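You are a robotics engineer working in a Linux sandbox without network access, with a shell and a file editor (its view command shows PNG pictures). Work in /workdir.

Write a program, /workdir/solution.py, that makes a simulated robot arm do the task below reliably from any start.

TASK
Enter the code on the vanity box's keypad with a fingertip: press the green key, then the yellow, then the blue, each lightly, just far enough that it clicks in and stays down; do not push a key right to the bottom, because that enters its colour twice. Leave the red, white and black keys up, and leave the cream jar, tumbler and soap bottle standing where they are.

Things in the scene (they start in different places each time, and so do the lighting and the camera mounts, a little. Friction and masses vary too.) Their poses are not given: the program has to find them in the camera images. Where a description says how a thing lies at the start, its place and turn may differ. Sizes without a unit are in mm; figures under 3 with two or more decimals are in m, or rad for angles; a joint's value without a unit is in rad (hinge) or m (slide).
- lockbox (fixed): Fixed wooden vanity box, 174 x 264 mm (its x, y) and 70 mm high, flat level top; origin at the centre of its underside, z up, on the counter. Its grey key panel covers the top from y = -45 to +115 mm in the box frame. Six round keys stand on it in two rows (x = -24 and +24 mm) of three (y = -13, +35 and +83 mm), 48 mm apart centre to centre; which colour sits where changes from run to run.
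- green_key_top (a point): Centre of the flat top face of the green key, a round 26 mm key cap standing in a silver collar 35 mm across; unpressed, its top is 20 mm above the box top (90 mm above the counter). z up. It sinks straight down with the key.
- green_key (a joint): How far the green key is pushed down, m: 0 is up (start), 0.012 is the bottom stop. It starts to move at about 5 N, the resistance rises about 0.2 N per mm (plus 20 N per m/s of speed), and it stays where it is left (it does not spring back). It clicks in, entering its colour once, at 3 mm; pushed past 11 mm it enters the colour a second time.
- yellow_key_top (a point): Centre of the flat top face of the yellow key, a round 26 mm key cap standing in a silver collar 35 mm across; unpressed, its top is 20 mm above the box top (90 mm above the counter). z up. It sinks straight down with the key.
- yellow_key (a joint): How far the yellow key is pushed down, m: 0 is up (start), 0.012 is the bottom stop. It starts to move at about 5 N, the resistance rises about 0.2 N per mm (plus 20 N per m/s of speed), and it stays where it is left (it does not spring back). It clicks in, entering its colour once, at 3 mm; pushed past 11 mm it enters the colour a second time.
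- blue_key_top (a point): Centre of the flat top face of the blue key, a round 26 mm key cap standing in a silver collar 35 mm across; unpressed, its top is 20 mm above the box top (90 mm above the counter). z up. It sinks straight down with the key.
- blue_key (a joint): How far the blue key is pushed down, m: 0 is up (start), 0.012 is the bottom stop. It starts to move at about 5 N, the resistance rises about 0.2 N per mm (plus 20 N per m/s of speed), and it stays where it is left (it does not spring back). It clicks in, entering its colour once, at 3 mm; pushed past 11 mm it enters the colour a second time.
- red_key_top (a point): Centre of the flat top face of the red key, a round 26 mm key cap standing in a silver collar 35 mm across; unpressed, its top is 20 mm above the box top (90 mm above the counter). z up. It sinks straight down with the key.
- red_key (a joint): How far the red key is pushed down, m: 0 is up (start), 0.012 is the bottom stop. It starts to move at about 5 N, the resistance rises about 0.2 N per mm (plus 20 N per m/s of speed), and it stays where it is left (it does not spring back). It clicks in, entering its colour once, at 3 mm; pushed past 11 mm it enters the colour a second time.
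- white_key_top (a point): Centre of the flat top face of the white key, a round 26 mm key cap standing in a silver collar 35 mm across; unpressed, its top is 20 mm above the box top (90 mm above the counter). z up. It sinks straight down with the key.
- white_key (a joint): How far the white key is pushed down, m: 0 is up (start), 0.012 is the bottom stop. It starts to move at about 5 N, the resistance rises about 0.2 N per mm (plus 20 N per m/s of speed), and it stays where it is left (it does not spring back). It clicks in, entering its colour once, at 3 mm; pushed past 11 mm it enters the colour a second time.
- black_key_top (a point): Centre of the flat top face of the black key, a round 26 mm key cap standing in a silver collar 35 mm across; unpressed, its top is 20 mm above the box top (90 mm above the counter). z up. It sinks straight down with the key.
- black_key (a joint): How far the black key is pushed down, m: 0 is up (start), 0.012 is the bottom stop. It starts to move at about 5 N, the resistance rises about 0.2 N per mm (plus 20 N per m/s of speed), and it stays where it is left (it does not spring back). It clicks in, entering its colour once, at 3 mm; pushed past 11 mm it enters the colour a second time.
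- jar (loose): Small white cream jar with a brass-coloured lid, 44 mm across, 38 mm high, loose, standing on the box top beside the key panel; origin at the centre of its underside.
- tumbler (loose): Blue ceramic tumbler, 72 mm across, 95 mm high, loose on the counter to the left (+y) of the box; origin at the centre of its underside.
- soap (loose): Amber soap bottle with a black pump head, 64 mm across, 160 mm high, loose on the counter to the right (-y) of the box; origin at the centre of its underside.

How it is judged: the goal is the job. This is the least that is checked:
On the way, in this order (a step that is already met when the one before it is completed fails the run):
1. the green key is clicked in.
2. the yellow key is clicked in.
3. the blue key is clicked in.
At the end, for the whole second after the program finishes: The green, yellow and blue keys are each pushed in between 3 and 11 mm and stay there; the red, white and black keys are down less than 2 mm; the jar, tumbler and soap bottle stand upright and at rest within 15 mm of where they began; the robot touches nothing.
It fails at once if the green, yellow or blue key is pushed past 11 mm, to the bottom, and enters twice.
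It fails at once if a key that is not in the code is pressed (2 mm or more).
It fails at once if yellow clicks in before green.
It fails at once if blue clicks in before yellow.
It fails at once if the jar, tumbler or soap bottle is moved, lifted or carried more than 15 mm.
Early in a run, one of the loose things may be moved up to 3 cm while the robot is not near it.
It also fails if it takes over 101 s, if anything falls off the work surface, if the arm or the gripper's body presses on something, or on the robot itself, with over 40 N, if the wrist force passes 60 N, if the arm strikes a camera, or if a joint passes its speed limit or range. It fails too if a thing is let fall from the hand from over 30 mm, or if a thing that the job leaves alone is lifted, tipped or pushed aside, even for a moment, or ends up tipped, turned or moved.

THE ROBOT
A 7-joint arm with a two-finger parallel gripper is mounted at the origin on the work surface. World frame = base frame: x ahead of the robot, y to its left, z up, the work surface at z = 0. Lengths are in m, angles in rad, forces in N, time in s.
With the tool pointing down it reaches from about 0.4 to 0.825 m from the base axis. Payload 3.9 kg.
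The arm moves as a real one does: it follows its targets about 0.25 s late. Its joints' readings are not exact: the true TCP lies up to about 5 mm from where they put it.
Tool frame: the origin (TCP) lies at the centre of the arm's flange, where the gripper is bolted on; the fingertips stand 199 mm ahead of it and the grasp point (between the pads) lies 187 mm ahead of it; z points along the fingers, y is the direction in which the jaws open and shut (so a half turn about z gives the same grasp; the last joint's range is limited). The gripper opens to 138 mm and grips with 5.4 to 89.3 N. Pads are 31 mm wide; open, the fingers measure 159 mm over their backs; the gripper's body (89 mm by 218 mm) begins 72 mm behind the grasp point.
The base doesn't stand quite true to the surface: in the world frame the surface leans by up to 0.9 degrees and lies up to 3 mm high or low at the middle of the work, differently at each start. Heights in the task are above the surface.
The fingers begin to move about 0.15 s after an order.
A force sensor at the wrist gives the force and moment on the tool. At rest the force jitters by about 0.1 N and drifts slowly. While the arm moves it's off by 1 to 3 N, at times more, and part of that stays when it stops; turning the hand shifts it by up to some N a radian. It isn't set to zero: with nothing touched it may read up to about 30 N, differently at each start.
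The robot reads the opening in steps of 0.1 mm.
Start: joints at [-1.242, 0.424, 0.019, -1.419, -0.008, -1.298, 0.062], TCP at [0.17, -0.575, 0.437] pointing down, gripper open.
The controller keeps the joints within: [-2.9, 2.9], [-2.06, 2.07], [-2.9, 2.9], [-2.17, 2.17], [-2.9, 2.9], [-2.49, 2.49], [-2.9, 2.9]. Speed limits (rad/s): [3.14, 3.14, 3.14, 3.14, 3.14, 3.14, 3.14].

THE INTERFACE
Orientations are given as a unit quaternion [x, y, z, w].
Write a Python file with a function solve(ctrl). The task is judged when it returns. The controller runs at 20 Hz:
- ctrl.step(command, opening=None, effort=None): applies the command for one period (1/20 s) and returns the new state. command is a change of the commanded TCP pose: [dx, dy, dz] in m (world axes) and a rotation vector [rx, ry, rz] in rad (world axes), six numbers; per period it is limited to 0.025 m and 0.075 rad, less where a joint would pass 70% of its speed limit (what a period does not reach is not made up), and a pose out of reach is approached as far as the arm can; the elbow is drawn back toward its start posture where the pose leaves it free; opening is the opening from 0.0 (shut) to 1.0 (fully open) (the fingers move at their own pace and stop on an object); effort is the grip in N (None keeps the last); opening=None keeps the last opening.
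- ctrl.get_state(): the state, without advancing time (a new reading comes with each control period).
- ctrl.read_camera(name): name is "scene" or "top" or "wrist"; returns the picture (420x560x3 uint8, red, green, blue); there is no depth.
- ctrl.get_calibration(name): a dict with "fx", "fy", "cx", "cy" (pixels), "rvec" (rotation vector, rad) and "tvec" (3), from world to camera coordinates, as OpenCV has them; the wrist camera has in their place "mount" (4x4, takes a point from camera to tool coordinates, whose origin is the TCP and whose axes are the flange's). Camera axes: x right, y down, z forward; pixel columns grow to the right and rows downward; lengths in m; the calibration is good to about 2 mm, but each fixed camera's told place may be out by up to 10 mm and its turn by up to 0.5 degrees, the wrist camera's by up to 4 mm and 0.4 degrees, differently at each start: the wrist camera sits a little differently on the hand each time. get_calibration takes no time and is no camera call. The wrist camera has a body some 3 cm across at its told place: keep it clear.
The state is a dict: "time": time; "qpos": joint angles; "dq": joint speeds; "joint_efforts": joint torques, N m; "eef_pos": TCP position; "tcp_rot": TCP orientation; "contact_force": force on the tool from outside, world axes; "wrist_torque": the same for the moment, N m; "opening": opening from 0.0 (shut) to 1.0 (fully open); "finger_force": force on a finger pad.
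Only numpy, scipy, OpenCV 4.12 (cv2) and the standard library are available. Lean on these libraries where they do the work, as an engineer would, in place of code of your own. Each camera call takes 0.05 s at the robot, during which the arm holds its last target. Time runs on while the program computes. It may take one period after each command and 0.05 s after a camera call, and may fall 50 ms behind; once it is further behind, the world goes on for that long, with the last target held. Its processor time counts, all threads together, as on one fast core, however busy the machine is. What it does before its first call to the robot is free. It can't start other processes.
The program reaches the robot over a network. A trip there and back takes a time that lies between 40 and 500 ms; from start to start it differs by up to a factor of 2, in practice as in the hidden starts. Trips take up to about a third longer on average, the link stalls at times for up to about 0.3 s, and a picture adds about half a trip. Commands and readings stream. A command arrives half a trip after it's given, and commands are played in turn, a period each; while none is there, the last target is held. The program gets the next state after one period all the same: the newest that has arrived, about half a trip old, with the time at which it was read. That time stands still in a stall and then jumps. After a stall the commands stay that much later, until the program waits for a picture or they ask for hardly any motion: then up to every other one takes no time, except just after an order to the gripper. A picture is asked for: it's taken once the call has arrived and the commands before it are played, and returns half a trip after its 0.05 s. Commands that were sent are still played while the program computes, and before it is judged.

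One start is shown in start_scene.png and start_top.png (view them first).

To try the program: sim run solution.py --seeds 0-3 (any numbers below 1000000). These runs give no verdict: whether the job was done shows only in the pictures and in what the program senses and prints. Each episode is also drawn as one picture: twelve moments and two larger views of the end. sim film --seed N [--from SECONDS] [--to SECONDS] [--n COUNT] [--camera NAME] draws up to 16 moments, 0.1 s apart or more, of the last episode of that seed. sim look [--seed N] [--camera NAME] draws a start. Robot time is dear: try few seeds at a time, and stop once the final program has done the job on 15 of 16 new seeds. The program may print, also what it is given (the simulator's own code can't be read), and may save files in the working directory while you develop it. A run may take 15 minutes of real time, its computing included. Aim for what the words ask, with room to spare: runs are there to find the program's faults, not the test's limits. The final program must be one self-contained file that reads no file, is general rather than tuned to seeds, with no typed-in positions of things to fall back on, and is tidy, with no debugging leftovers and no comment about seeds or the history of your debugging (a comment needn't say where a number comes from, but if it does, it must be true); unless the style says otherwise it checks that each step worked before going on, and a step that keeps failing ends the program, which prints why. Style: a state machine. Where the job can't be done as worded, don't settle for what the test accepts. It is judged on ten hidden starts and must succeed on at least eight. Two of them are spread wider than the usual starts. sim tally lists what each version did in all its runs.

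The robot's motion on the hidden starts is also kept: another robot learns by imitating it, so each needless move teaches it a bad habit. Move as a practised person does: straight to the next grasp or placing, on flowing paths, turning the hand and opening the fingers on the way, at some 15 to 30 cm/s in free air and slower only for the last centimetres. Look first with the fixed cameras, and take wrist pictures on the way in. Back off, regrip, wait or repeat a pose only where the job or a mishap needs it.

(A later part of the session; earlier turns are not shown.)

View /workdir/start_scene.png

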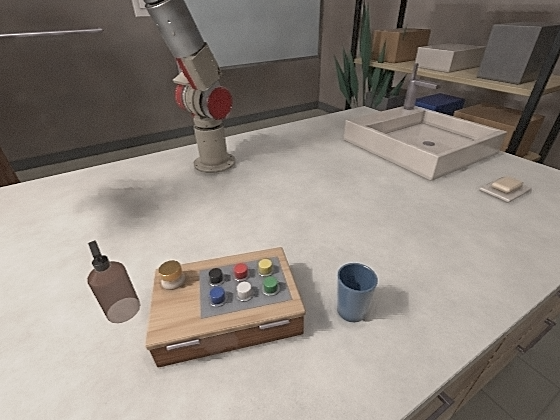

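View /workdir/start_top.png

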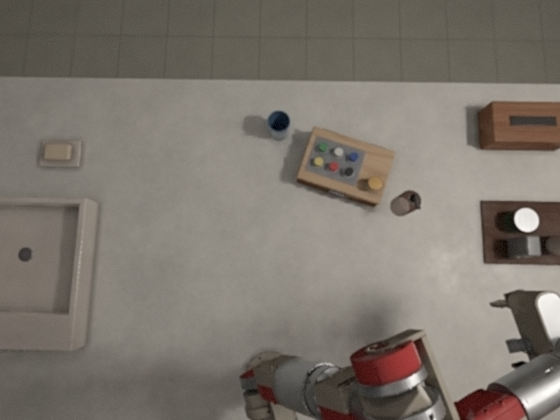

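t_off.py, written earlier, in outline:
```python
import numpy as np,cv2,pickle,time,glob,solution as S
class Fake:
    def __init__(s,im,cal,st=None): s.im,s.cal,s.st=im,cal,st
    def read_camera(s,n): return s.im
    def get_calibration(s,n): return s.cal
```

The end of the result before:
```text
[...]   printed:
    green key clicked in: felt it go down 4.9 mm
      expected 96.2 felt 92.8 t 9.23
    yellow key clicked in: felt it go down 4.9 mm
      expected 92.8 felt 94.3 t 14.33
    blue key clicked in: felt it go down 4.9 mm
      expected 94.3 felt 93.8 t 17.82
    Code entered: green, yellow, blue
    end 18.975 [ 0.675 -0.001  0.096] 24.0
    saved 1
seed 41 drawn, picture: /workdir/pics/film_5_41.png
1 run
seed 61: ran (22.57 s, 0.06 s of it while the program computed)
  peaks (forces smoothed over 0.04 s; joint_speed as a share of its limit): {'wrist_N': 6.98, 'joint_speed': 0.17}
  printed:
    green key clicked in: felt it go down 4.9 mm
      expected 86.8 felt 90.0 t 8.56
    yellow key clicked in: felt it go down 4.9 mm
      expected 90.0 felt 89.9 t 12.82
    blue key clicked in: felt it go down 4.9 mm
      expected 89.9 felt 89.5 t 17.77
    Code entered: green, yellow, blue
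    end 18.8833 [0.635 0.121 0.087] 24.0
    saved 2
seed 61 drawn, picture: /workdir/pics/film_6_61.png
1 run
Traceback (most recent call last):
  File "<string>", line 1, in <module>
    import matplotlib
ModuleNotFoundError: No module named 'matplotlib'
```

```bash
cd /workdir; cat > ana.py <<'E'
import pickle,sys,numpy as np,cv2,solution as S
from t_off import Fake
from scipy.optimize import least_squares
np.set_printoptions(precision=1,suppress=True,linewidth=200)
def depth(d):
    pad=S.Keypad(*d['pad']); out={}
    W=[p for p in d['pics'] if p[0]=='wrist']
    vs=[S.View(Fake(*p[1:]),'wrist') for p in (W[0],W[-1])]
    # centre + radius of each rim on the unpressed plane, before and after
    def circ(v,c):
        r=S.key_rim(v,c,pad.key(c)); f=least_squares(lambda x:np.linalg.norm(r[:,:2]-x,axis=1)-.013,pad.key(c)[:2],loss='soft_l1',f_scale=3e-4); return f.x,r
    cs=[{c:circ(v,c) for c in S.HUES} for v in vs]
    shift=(cs[1]['red'][0]-cs[0]['red'][0])
    for c in S.CODE:
        r=cs[1][c][1]-np.r_[shift,0]; c0=cs[0][c][0]
        f=least_squares(lambda x:np.linalg.norm(vs[1].slide(r,pad.centre[2]-x[0])-c0,axis=1)-.013,[.005],loss='soft_l1',f_scale=3e-4)
        out[c]=(round(f.x[0]*1e3,1),int(np.linalg.norm(c0-vs[1].eye[:2])*1e3))
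    return out
def plot(d):
    L=d['log']; t=np.array([l[3]['time'] for l in L]); tip=np.array([S.fingertip(l[3]) for l in L]); cmd=np.array([l[1] for l in L]); f=np.array([l[3]['contact_force'] for l in L]); k=np.array([l[2] for l in L])
    im=np.full((420,1800,3),255,np.uint8); x=np.arange(len(L))*4.6
    z0=d['info'][0][1][2]
    for mm in range(-10,31,5): cv2.line(im,(0,300-mm*9),(1800,300-mm*9),(220,220,220) if mm else (120,120,120))
    for s in range(0,25): cv2.line(im,(int(s*92),0),(int(s*92),420),(230,230,230))
    for y,c in (((cmd[:,2]-z0)*1e3,(255,0,0)),((tip[:,2]-z0)*1e3,(0,140,0)),((f[:,2]-np.median(f[:,2][:100]))*2,(0,0,255))):
        cv2.polylines(im,[np.c_[x,300-y*9].astype(np.int32)],False,c,1,cv2.LINE_AA)
    res=[]
    for (e,fe) in d['info']:
        m=(np.linalg.norm(tip[:,:2]-fe[:2],axis=1)<.013)&(tip[:,2]<fe[2])
        res.append((round((fe[2]-tip[m,2].min())*1e3,1),round(np.linalg.norm(tip[m,:2]-fe[:2],axis=1).max()*1e3,1)))
    q=np.array([l[3]['qpos'] for l in L])
    print(' reading depth, lateral',[tuple(map(float,r)) for r in res],'q4',q[:,3].min().round(2),'q6',q[:,5].min().round(2),'q7',q[:,6].min().round(2),q[:,6].max().round(2),'rmin',np.hypot(*tip[:,:2].T).min().round(3))
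    return im
if __name__=='__main__':
    ims=[];ws=[]
    for k in sys.argv[1:]:
        d=pickle.load(open(f'data/d_{k}.pkl','rb')); print(k,'seen depth, off-axis',{c:(float(a),b) for c,(a,b) in depth(d).items()}); ims.append(plot(d)); ws.append(np.vstack([d['pics'][1][1],d['pics'][-1][1]]))
    cv2.imwrite('pics/plot.png',np.vstack(ims)); cv2.imwrite('pics/w.png',np.hstack(ws)[...,::-1])
E
python3 ana.py 0 1 2
```

View /workdir/pics/plot.png

View /workdir/pics/w.png

View /workdir/pics/film_4_6.png

```text
0 seen depth, off-axis {'green': (4.5, 59), 'yellow': (4.0, 118), 'blue': (3.4, 54)}
 reading depth, lateral [(6.9, 6.0), (5.9, 3.8), (5.5, 8.5)] q4 -2.06 q6 -1.3 q7 -0.24 0.06 rmin 0.427
1 seen depth, off-axis {'green': (9.9, 14), 'yellow': (4.2, 110), 'blue': (6.7, 81)}
 reading depth, lateral [(5.2, 7.3), (5.4, 10.9), (5.6, 6.1)] q4 -1.78 q6 -1.29 q7 -0.39 0.07 rmin 0.482
2 seen depth, off-axis {'green': (4.0, 16), 'yellow': (6.3, 65), 'blue': (6.6, 53)}
 reading depth, lateral [(5.6, 5.4), (5.8, 9.5), (5.3, 9.7)] q4 -1.8 q6 -1.29 q7 -0.15 0.06 rmin 0.474
```

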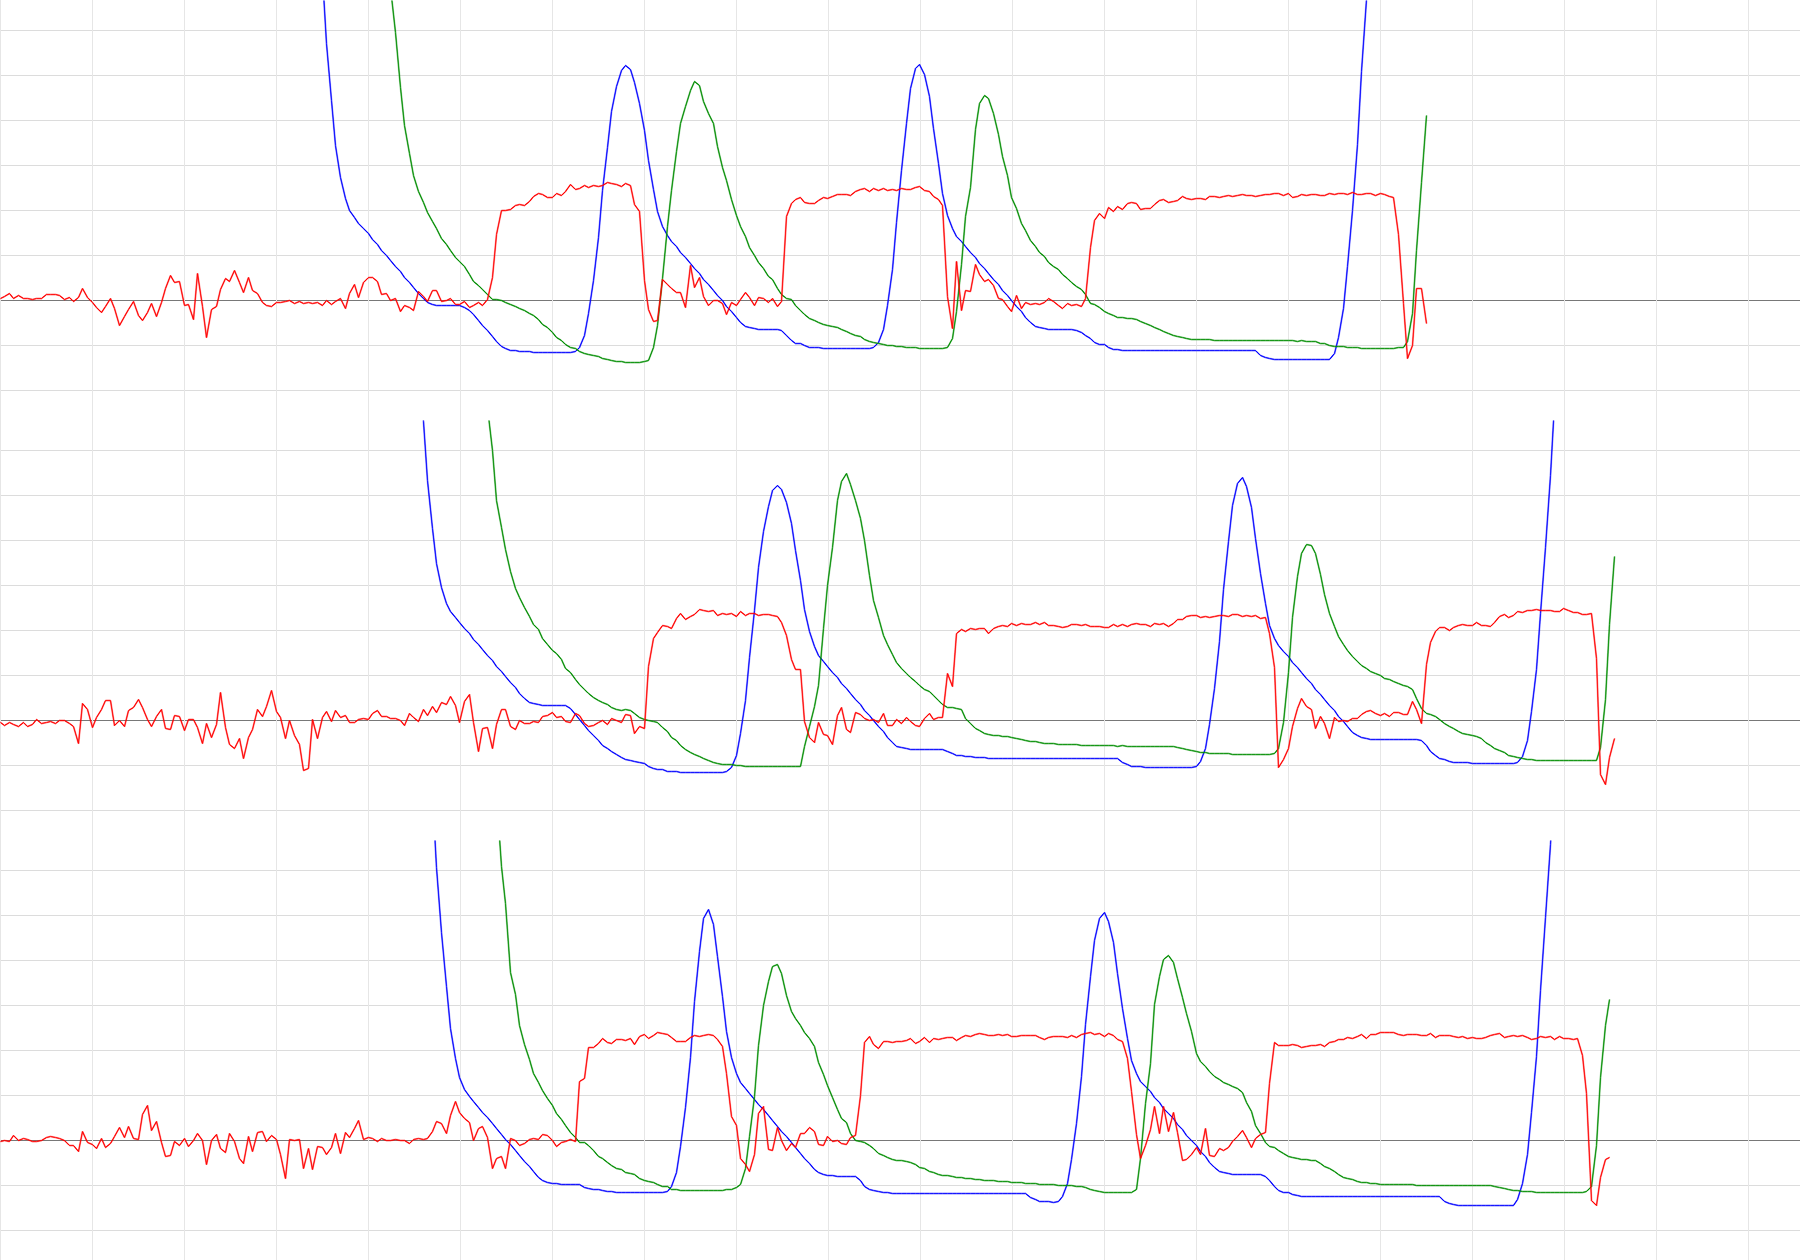

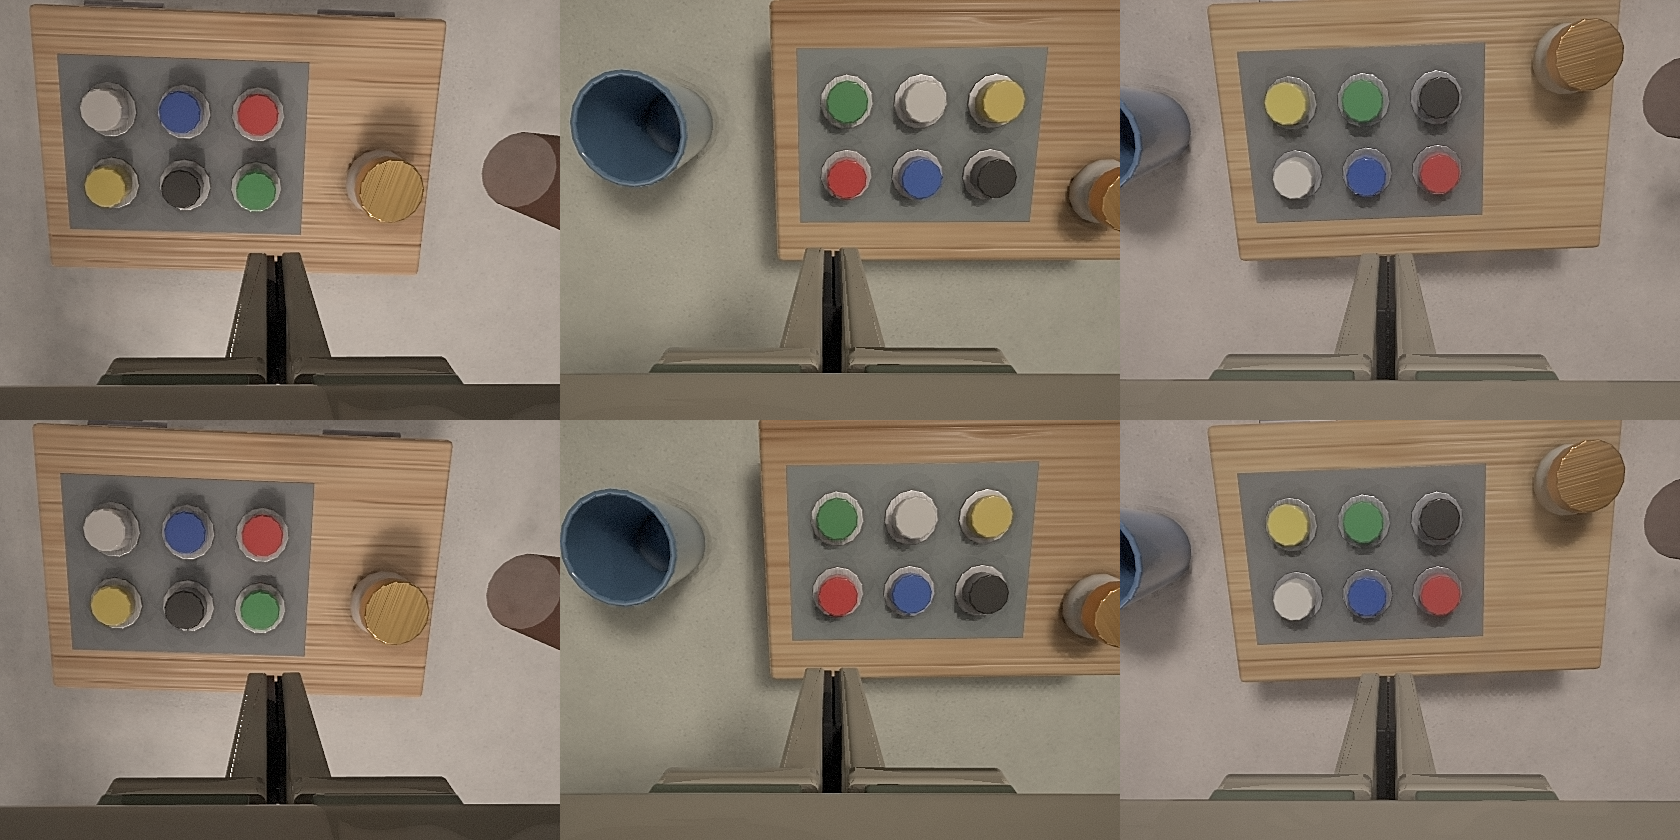

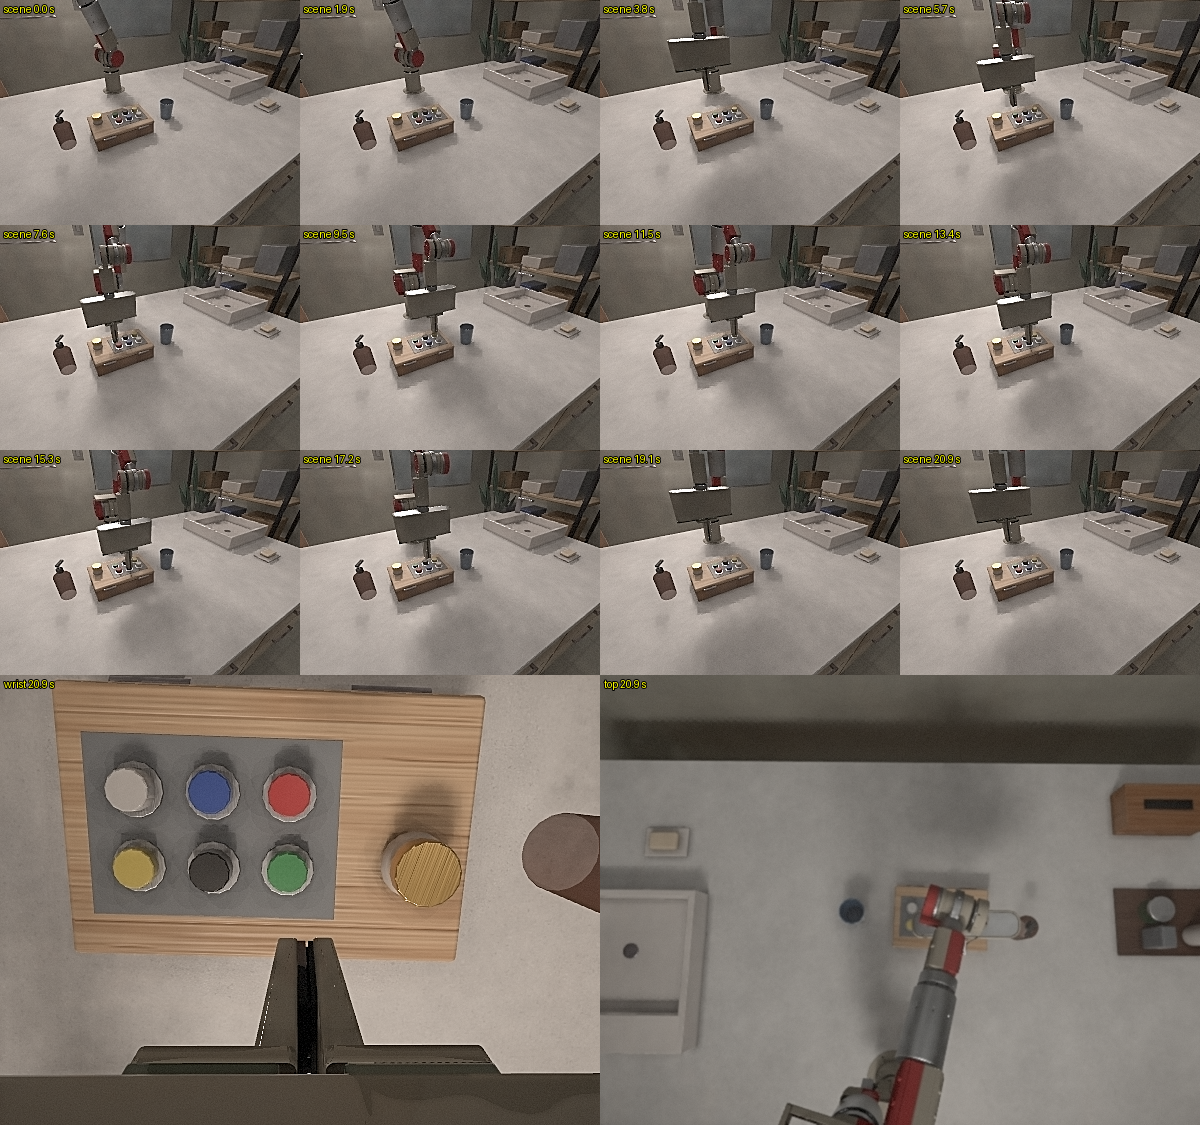

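```bash
cd /workdir; cat > tr.py <<'E'
import pickle,sys,numpy as np,solution as S
from scipy.spatial.transform import Rotation as Ro
np.set_printoptions(precision=1,suppress=True,linewidth=200)
d=pickle.load(open(f'data/d_{sys.argv[1]}.pkl','rb')); L=d['log']
for p in d['pics'][1:]: print('pic',p[3]['time'],S.fingertip(p[3])*1e3,p[3]['eef_pos']*1e3,p[3]['dq']*1e3)
print([ (e*1e3,f*1e3) for e,f in d['info']])
for i in range(int(sys.argv[2]),min(len(L),int(sys.argv[3])),int(sys.argv[4])):
    c,tip,k,s=L[i]; z=Ro.from_quat(s['tcp_rot']).apply([0,0,199.])
    print(i,k,round(s['time'],2),tip*1e3,S.fingertip(s)*1e3,'tilt',z[:2],s['contact_force']-L[100][3]['contact_force'])
E
python3 tr.py 1 68 340 2
```

```text
pic 5.1833 [606.6  32.  206.4] [604.8  32.9 405.4] [-39.8   3.2 -30.5   7.9  17.    0.4  -8.2]
pic 21.2083 [606.4  33.7 206.3] [604.8  34.5 405.3] [ 9.2 -0.8 -0.3  2.9  0.9 -0.5 -0.9]
[(array([677.5,  52.2,  96.2]), array([677.5,  52.2,  92.8])), (array([716.6, -35.4,  92.8]), array([716.6, -35.4,  94.3])), (array([653.2, -11.2,  94.3]), array([653.2, -11.2,  93.8]))]
68 3 3.99 [605.5  31.5 200.2] [524.9 -84.3 222.5] tilt [ 1.  -2.2] [ 0.5 -1.   0.2]
70 3 4.1 [606.5  32.9 200. ] [541.4 -60.6 219.9] tilt [ 1.1 -2.2] [ 0.6 -0.8  0.3]
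72 3 4.19 [606.5  33.  200. ] [554.9 -41.2 217.7] tilt [ 1.2 -2.2] [ 0.3 -0.7  0.1]
74 3 4.3 [606.5  33.  200. ] [570.3 -20.  215. ] tilt [ 2.  -2.1] [ 1.2 -0.1  0.3]
76 3 5.23 [606.6  32.  206.4] [606.7  30.  206.4] tilt [ 1.8 -0.9] [0.9 1.1 0. ]
78 3 5.33 [607.   32.1 206.1] [606.1  29.6 206.3] tilt [ 1.4 -1.1] [ 0.  -0.1  0.2]
80 3 5.43 [609.9  32.9 204. ] [605.9  32.1 206.3] tilt [ 1.3 -0.9] [0.7 0.1 0.2]
82 3 5.52 [616.8  34.9 198.7] [605.9  32.8 206.3] tilt [ 1.3 -0.9] [ 0.8 -0.   0.7]
84 3 5.62 [628.1  38.1 189.5] [605.8  33.9 206.3] tilt [ 1.3 -0.9] [0.5 0.  0.4]
86 3 5.73 [642.2  42.2 176.2] [606.   34.5 206.3] tilt [ 1.5 -0.8] [ 0.6 -0.3  0.2]
88 3 5.83 [656.4  46.2 159.8] [606.   34.5 206.2] tilt [ 1.5 -0.8] [ 1.  -0.4 -0.2]
90 3 5.93 [667.7  49.4 142.2] [606.2  34.4 206.3] tilt [ 1.3 -0.9] [0.8 0.1 0.3]
92 3 6.03 [674.2  51.3 126. ] [607.4  34.8 205.1] tilt [ 1.  -0.9] [0.3 0.2 0.7]
94 3 6.13 [676.8  52.  114.1] [612.4  36.2 201.8] tilt [ 1.3 -0.8] [ 0.4 -0.5  0.9]
96 3 6.23 [677.4  52.2 107.5] [620.2  38.9 195.6] tilt [ 1.2 -0.4] [-0.4  0.5  1.1]
98 3 6.33 [677.5  52.2 104.8] [629.9  42.3 187.2] tilt [1.1 0.1] [-0.3  0.6  1.4]
100 3 6.43 [677.5  52.2 103.6] [643.3  46.  173.4] tilt [0.9 0.2] [0. 0. 0.]
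102 3 6.53 [677.5  52.2 102.4] [655.6  49.6 158. ] tilt [0.7 0.5] [ 1.1 -0.7  1.5]
104 3 6.62 [677.5  52.2 101.2] [665.5  52.4 144.5] tilt [1.5 0.9] [ 2.4  0.5 -1.6]
106 3 6.73 [677.5  52.2 100. ] [672.1  54.2 127.6] tilt [0.8 0.7] [ 1.1  0.4 -0.3]
108 3 6.83 [677.5  52.2  98.8] [675.   54.5 117.2] tilt [0.4 0.4] [ 0.7 -0.3 -0.1]
110 3 6.92 [677.5  52.2  97.6] [676.4  54.3 111.8] tilt [0.3 0. ] [0.5 0.2 0.7]
112 3 7.03 [677.5  52.2  96.4] [677.5  53.9 107.4] tilt [ 0.4 -0.2] [ 0.7  0.3 -0.4]
114 3 7.12 [677.5  52.2  95.2] [677.7  54.3 105.3] tilt [ 0.3 -0.1] [ 0.7  0.3 -0.1]
116 3 7.23 [677.5  52.2  94.6] [677.8  54.5 103.4] tilt [0.3 0. ] [0.7 0.5 0.1]
118 3 7.33 [677.5  52.2  94.4] [677.8  54.6 101.8] tilt [0.2 0.1] [0.7 0.3 0.3]
120 3 7.43 [677.5  52.2  94.4] [677.8  54.7 100.5] tilt [0.2 0.1] [0.7 0.2 0.5]
122 3 7.51 [677.5  52.2  94.4] [677.8  54.8  99.5] tilt [0.2 0.1] [ 0.9 -0.2  0.3]
124 3 7.62 [677.5  52.2  94. ] [677.8  54.8  98. ] tilt [0.2 0.2] [ 0.9 -0.   0. ]
126 3 7.73 [677.5  52.2  92.8] [677.8  54.8  96.7] tilt [0.2 0.2] [ 1.2 -0.3  0.4]
128 3 7.83 [677.5  52.2  91.6] [677.7  54.9  95.7] tilt [0.1 0.2] [ 1.2 -0.1 -0.2]
130 3 7.93 [677.5  52.2  90.5] [677.5  54.9  95. ] tilt [0.  0.2] [ 0.8  0.1 -0. ]
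132 3 8.02 [677.5  52.2  89.6] [677.2  55.2  94.5] tilt [-0.1  0.2] [ 0.9  0.1 -0.1]
134 3 8.13 [677.5  52.2  89. ] [676.8  56.3  94. ] tilt [-0.2  0.4] [0.7 0.2 0.1]
136 3 8.23 [677.5  52.2  88.4] [676.9  58.2  93.9] tilt [-0.2  0.8] [ 1.  -0.1  0.4]
138 3 8.33 [677.5  52.2  88.1] [677.6  60.5  93.5] tilt [0.1 1.2] [ 1.1  0.5 -0.6]
140 3 8.41 [677.5  52.2  87.9] [677.3  60.   92.9] tilt [-0.   0.9] [ 0.2  0.3 -0.3]
142 3 8.53 [677.5  52.2  87.4] [677.5  59.5  92.6] tilt [0.2 0.7] [0.3 1.5 4.7]
144 3 8.62 [677.5  52.2  87.2] [677.5  59.5  92. ] tilt [0.2 0.2] [0.8 1.1 5.4]
146 3 8.73 [677.5  52.2  87. ] [677.5  59.4  90.8] tilt [0.2 0.3] [0.4 1.  5.2]
148 3 8.83 [677.5  52.2  87. ] [677.5  59.4  89.9] tilt [0.2 0.6] [0.3 2.5 6.1]
150 3 8.93 [677.5  52.2  87. ] [677.5  59.4  89.2] tilt [0.1 0.7] [0.5 3.1 5.9]
152 3 9.03 [677.5  52.2  87. ] [677.5  59.4  88.7] tilt [0.2 0.7] [0.5 3.3 6.3]
154 3 9.13 [677.5  52.2  87. ] [677.5  59.4  88.2] tilt [0.2 0.7] [0.6 3.2 6.2]
156 3 9.23 [677.5  52.2  87. ] [677.5  59.4  87.9] tilt [0.2 0.7] [0.5 3.4 5.9]
158 2 9.33 [677.5  52.2  87. ] [677.5  59.4  87.9] tilt [0.1 0.7] [0.3 3.2 6. ]
160 2 9.43 [677.5  52.1  88.8] [677.5  59.4  87.7] tilt [0.1 0.7] [0.1 3.2 5.9]
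162 2 9.53 [678.   50.9  95. ] [677.5  59.4  87.7] tilt [0.1 0.7] [0.1 3.2 5.9]
164 2 9.63 [680.9  44.6 104.9] [677.5  59.4  87.6] tilt [0.1 0.7] [0.3 3.1 6.1]
166 2 9.71 [687.1  30.7 113.7] [677.5  59.4  87.6] tilt [0.1 0.7] [0.2 3.2 6. ]
168 2 9.83 [695.3  12.3 118.3] [677.5  59.4  87.6] tilt [0.1 0.7] [0.2 3.1 6. ]
170 2 9.93 [703.7  -6.6 118.4] [677.5  59.4  87.6] tilt [0.1 0.7] [0.3 3.2 5.6]
172 2 10.03 [710.7 -22.2 114.6] [677.5  59.4  87.6] tilt [0.1 0.8] [0.2 3.3 3.5]
174 2 10.05 [715.  -31.8 108.3] [677.5  59.4  87.6] tilt [0.1 0.8] [0.1 3.7 2.9]
176 2 10.23 [716.4 -35.  102.6] [677.8  50.8  92.1] tilt [-1.3 -0.2] [ 0.1  0.4 -0.8]
178 2 10.31 [716.6 -35.4  99.9] [679.7  46.4  96.6] tilt [-1.7 -0.1] [-0.2  0.4 -0. ]
180 2 10.43 [716.6 -35.4  98.7] [687.5  34.1 107.7] tilt [-0.7  0.1] [-0.4  1.4 -0.7]
182 2 10.53 [716.6 -35.4  97.5] [695.8  16.1 117.2] tilt [1.2 0.1] [ 0.7 -0.1  0.4]
184 2 10.63 [716.6 -35.4  96.3] [702.5  -2.9 120.2] tilt [1.6 0.2] [ 0.7  1.  -0.4]
186 2 10.73 [716.6 -35.4  95.1] [707.  -21.1 117.2] tilt [ 0.9 -0.8] [ 0.6 -0.6  0.5]
188 2 10.82 [716.6 -35.4  93.9] [710.6 -29.3 112.8] tilt [ 0.6 -0.9] [ 1.7 -1.8  0.2]
190 2 10.93 [716.6 -35.4  92.7] [712.9 -31.  106.1] tilt [-0.4 -0.1] [ 0.2 -1.2  0.1]
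192 2 11.03 [716.6 -35.4  91.5] [715.  -27.7 102.2] tilt [-0.3  0.7] [ 0.9 -0.8  0.5]
194 2 11.13 [716.6 -35.4  90.3] [716.2 -27.2 100.1] tilt [-0.1  0.7] [ 1.4 -0.1 -0.1]
196 2 11.23 [716.6 -35.4  89.7] [716.8 -28.4  98.5] tilt [0.  0.8] [ 0.8  0.5 -0.1]
198 2 11.32 [716.6 -35.4  89.5] [717.2 -30.8  97.5] tilt [0.2 0.5] [ 0.5 -0.6  0. ]
200 2 11.43 [716.6 -35.4  89.5] [717.8 -32.   96.6] tilt [0.4 0.2] [ 1.  -0.3 -0.2]
202 2 11.51 [716.6 -35.4  89.5] [718.2 -33.3  96. ] tilt [ 0.6 -0. ] [0.9 0.1 0.5]
204 2 11.62 [716.6 -35.4  89.5] [718.7 -33.9  95. ] tilt [0.8 0.1] [0.7 0.1 0.3]
206 2 11.73 [716.6 -35.4  89.3] [719.1 -34.4  94.1] tilt [1.  0.1] [0.  0.1 2.7]
208 2 11.83 [716.6 -35.4  88.9] [719.1 -34.3  94.1] tilt [ 1. -0.] [0.4 0.1 4.9]
210 2 11.93 [716.6 -35.4  88.8] [719.1 -34.3  93. ] tilt [ 1.2 -0.1] [ 0.4 -0.5  5.1]
212 2 12.03 [716.6 -35.4  88.6] [719.1 -34.3  91.9] tilt [ 1.3 -0.2] [ 1.6 -1.1  5.1]
214 2 12.13 [716.6 -35.4  88.6] [719.1 -34.3  91.3] tilt [ 1.3 -0.2] [ 3.  -1.5  5.2]
216 2 12.23 [716.6 -35.4  88.5] [719.1 -34.4  91.1] tilt [ 1.3 -0.4] [ 3.2 -1.2  5.2]
218 2 12.32 [716.6 -35.4  88.5] [719.1 -34.3  91. ] tilt [ 1.3 -0.4] [ 3.6 -1.2  5.4]
220 2 12.43 [716.6 -35.4  88.5] [719.1 -34.4  90.8] tilt [ 1.3 -0.4] [ 3.5 -1.1  5.5]
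222 2 12.53 [716.6 -35.4  88.5] [719.1 -34.4  90.6] tilt [ 1.3 -0.4] [ 3.2 -1.1  5.5]
224 2 12.63 [716.6 -35.4  88.5] [719.1 -34.4  90.4] tilt [ 1.3 -0.4] [ 3.1 -1.2  5.5]
226 2 12.73 [716.6 -35.4  88.5] [719.1 -34.4  90.3] tilt [ 1.3 -0.4] [ 3.1 -1.5  5.5]
228 2 12.83 [716.6 -35.4  88.5] [719.1 -34.4  90.2] tilt [ 1.3 -0.4] [ 3.1 -1.4  5.4]
230 2 12.93 [716.6 -35.4  88.5] [719.1 -34.4  90.1] tilt [ 1.3 -0.4] [ 3.5 -1.4  5.4]
232 2 13.03 [716.6 -35.4  88.5] [719.1 -34.3  90. ] tilt [ 1.3 -0.4] [ 3.4 -1.3  5.3]
234 2 13.13 [716.6 -35.4  88.5] [719.1 -34.3  90. ] tilt [ 1.3 -0.4] [ 3.5 -1.4  5.4]
236 2 13.23 [716.6 -35.4  88.5] [719.1 -34.4  90. ] tilt [ 1.3 -0.5] [ 3.5 -1.4  5.5]
238 2 13.33 [716.6 -35.4  88.5] [719.1 -34.4  90. ] tilt [ 1.3 -0.5] [ 3.6 -1.5  5.3]
240 2 13.43 [716.6 -35.4  88.5] [719.1 -34.4  89.9] tilt [ 1.3 -0.5] [ 3.8 -1.4  5.3]
242 2 13.53 [716.6 -35.4  88.5] [719.1 -34.4  89.9] tilt [ 1.3 -0.5] [ 4.  -1.3  5.4]
244 2 13.63 [716.6 -35.4  88. ] [719.1 -34.4  89.9] tilt [ 1.3 -0.5] [ 4.  -1.3  5.4]
246 2 13.73 [716.6 -35.4  87.7] [719.1 -34.4  89.9] tilt [ 1.3 -0.5] [ 4.1 -1.4  5.4]
248 2 13.83 [716.6 -35.4  87.6] [719.1 -34.4  89.8] tilt [ 1.3 -0.5] [ 4.2 -1.3  5.5]
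250 2 13.93 [716.6 -35.4  87.5] [719.1 -34.4  89.8] tilt [ 1.3 -0.5] [ 4.2 -1.3  5.4]
252 2 14.03 [716.6 -35.4  87.5] [719.  -34.4  89.8] tilt [ 1.3 -0.5] [ 4.1 -1.3  5.5]
254 2 14.13 [716.6 -35.4  87.5] [719.  -34.3  89.8] tilt [ 1.3 -0.5] [ 4.3 -1.3  5.3]
256 2 14.23 [716.6 -35.4  87.5] [719.1 -34.4  89.7] tilt [ 1.3 -0.5] [ 4.2 -1.2  5.7]
258 2 14.33 [716.6 -35.4  87.5] [719.1 -34.4  89.5] tilt [ 1.3 -0.5] [ 3.7 -1.3  5.9]
260 1 14.43 [716.6 -35.4  87.6] [719.1 -34.4  89.2] tilt [ 1.3 -0.5] [ 3.8 -1.2  5.9]
262 1 14.53 [716.6 -35.4  89.6] [719.1 -34.4  89.1] tilt [ 1.3 -0.5] [ 3.8 -1.2  5.9]
264 1 14.63 [715.5 -35.   96.3] [719.1 -34.4  89.1] tilt [ 1.3 -0.5] [ 3.8 -1.3  5.9]
266 1 14.73 [709.7 -32.8 107.3] [719.1 -34.4  89. ] tilt [ 1.3 -0.5] [ 3.8 -1.3  6. ]
268 1 14.81 [696.4 -27.7 116.7] [719.1 -34.4  89. ] tilt [ 1.3 -0.5] [ 3.9 -1.3  6. ]
270 1 14.92 [679.2 -21.1 119.7] [719.1 -34.4  89. ] tilt [ 1.3 -0.5] [ 4.  -1.2  5.9]
272 1 15.03 [664.2 -15.4 116.4] [719.1 -34.4  89. ] tilt [ 1.3 -0.5] [ 4.  -1.2  5.9]
274 1 15.13 [655.7 -12.1 109.1] [719.1 -34.4  89. ] tilt [ 1.3 -0.5] [ 4.1 -1.3  5.8]
276 1 15.22 [653.5 -11.3 103.3] [719.  -34.3  89. ] tilt [ 1.2 -0.6] [ 5.5 -1.3  4.9]
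278 1 15.33 [653.2 -11.2 101. ] [711.9 -31.3  89.6] tilt [-2.   0.7] [-0.8  0.5 -2.5]
280 1 15.43 [653.2 -11.2  99.8] [704.9 -27.8  98. ] tilt [-2.1  0.6] [ 2.6  0.8 -1.5]
282 1 15.53 [653.2 -11.2  98.6] [693.7 -23.9 108.7] tilt [-1.6  0.3] [ 1.1 -1.1  0.8]
284 1 15.62 [653.2 -11.2  97.4] [681.5 -18.6 112.3] tilt [-1.3  0.3] [ 0.4 -0.8  0.9]
286 1 15.72 [653.2 -11.2  96.2] [669.  -13.3 111.2] tilt [-1.4  0.4] [-0.4 -0.6 -0.4]
288 1 15.83 [653.2 -11.2  95. ] [657.6  -9.7 106.7] tilt [-2.7  0.3] [-0.5  1.1 -0. ]
290 1 15.93 [653.2 -11.2  93.8] [654.6  -8.3 103.1] tilt [-1.8  0.3] [ 0.  -0.2  0.3]
292 1 16.03 [653.2 -11.2  92.6] [653.5  -8.6 101.2] tilt [-1.1  0.2] [1.2 0.2 0.1]
294 1 16.13 [653.2 -11.2  91.4] [653.1  -9.4  99.9] tilt [-0.6  0.1] [ 0.3 -0.2  0.2]
296 1 16.23 [653.2 -11.2  90.8] [653.1  -9.   98.8] tilt [-0.3  0.2] [ 0.6 -0.   0.4]
298 1 16.33 [653.2 -11.2  90.7] [653.2  -8.9  98.2] tilt [0.  0.2] [0.5 0.3 0.7]
300 1 16.42 [653.2 -11.2  90.6] [653.4  -8.8  97.7] tilt [0.3 0.2] [0.8 0.5 0.4]
302 1 16.52 [653.2 -11.2  90.6] [653.6  -8.7  97.3] tilt [0.5 0.2] [1.  0.4 0.3]
304 1 16.63 [653.2 -11.2  90.6] [653.8  -8.6  96.8] tilt [0.8 0.2] [0.5 0.3 0.6]
306 1 16.73 [653.2 -11.2  90.6] [654.   -8.6  96.5] tilt [1.1 0.2] [0.6 0.6 0.5]
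308 1 16.83 [653.2 -11.2  90.6] [654.   -8.6  95.1] tilt [1.1 0.2] [0.5 0.1 0.7]
310 1 16.93 [653.2 -11.2  89.9] [653.7  -8.6  93.5] tilt [0.6 0.2] [0.4 0.6 3.2]
312 1 17.03 [653.2 -11.2  88.8] [653.7  -8.6  93.2] tilt [0.6 0.1] [-0.1  0.6  5.1]
314 1 17.13 [653.2 -11.2  88.4] [653.7  -8.6  92.3] tilt [0.4 0.1] [-0.6  0.4  5.3]
316 1 17.22 [653.2 -11.2  88.1] [653.7  -8.6  91.8] tilt [0.3 0.1] [-0.5  0.1  5.3]
318 1 17.33 [653.2 -11.2  88. ] [653.7  -8.6  91.3] tilt [0.3 0.1] [-0.5  0.4  5.5]
320 1 17.43 [653.2 -11.2  88. ] [653.7  -8.6  91.1] tilt [0.2 0.1] [-0.3  0.3  5.4]
322 1 17.52 [653.2 -11.2  88. ] [653.7  -8.6  90.7] tilt [0.3 0.1] [0.  0.5 5.4]
324 1 17.63 [653.2 -11.2  88. ] [653.7  -8.6  89.9] tilt [0.3 0.1] [0.3 0.7 5.4]
326 1 17.73 [653.2 -11.2  88. ] [653.7  -8.6  89.4] tilt [0.3 0.1] [0.6 0.9 5.9]
328 1 17.82 [653.2 -11.2  88. ] [653.7  -8.7  88.9] tilt [0.3 0.1] [0.2 0.6 5.8]
330 0 17.93 [653.2 -11.2  88.1] [653.7  -8.7  88.6] tilt [0.3 0.1] [0.5 0.6 6.2]
332 0 18.03 [653.2 -11.2  90.5] [653.7  -8.7  88.4] tilt [0.3 0.1] [0.5 0.5 6.2]
334 0 18.13 [653.2 -11.2  98.4] [653.7  -8.7  88.3] tilt [0.3 0.1] [0.5 0.6 6.3]
336 0 18.23 [653.2 -11.2 112. ] [653.7  -8.7  88.3] tilt [0.3 0.1] [0.5 0.7 6.2]
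338 0 18.32 [653.2 -11.2 128. ] [653.7  -8.7  88.3] tilt [0.3 0.1] [0.4 0.7 6.2]
```

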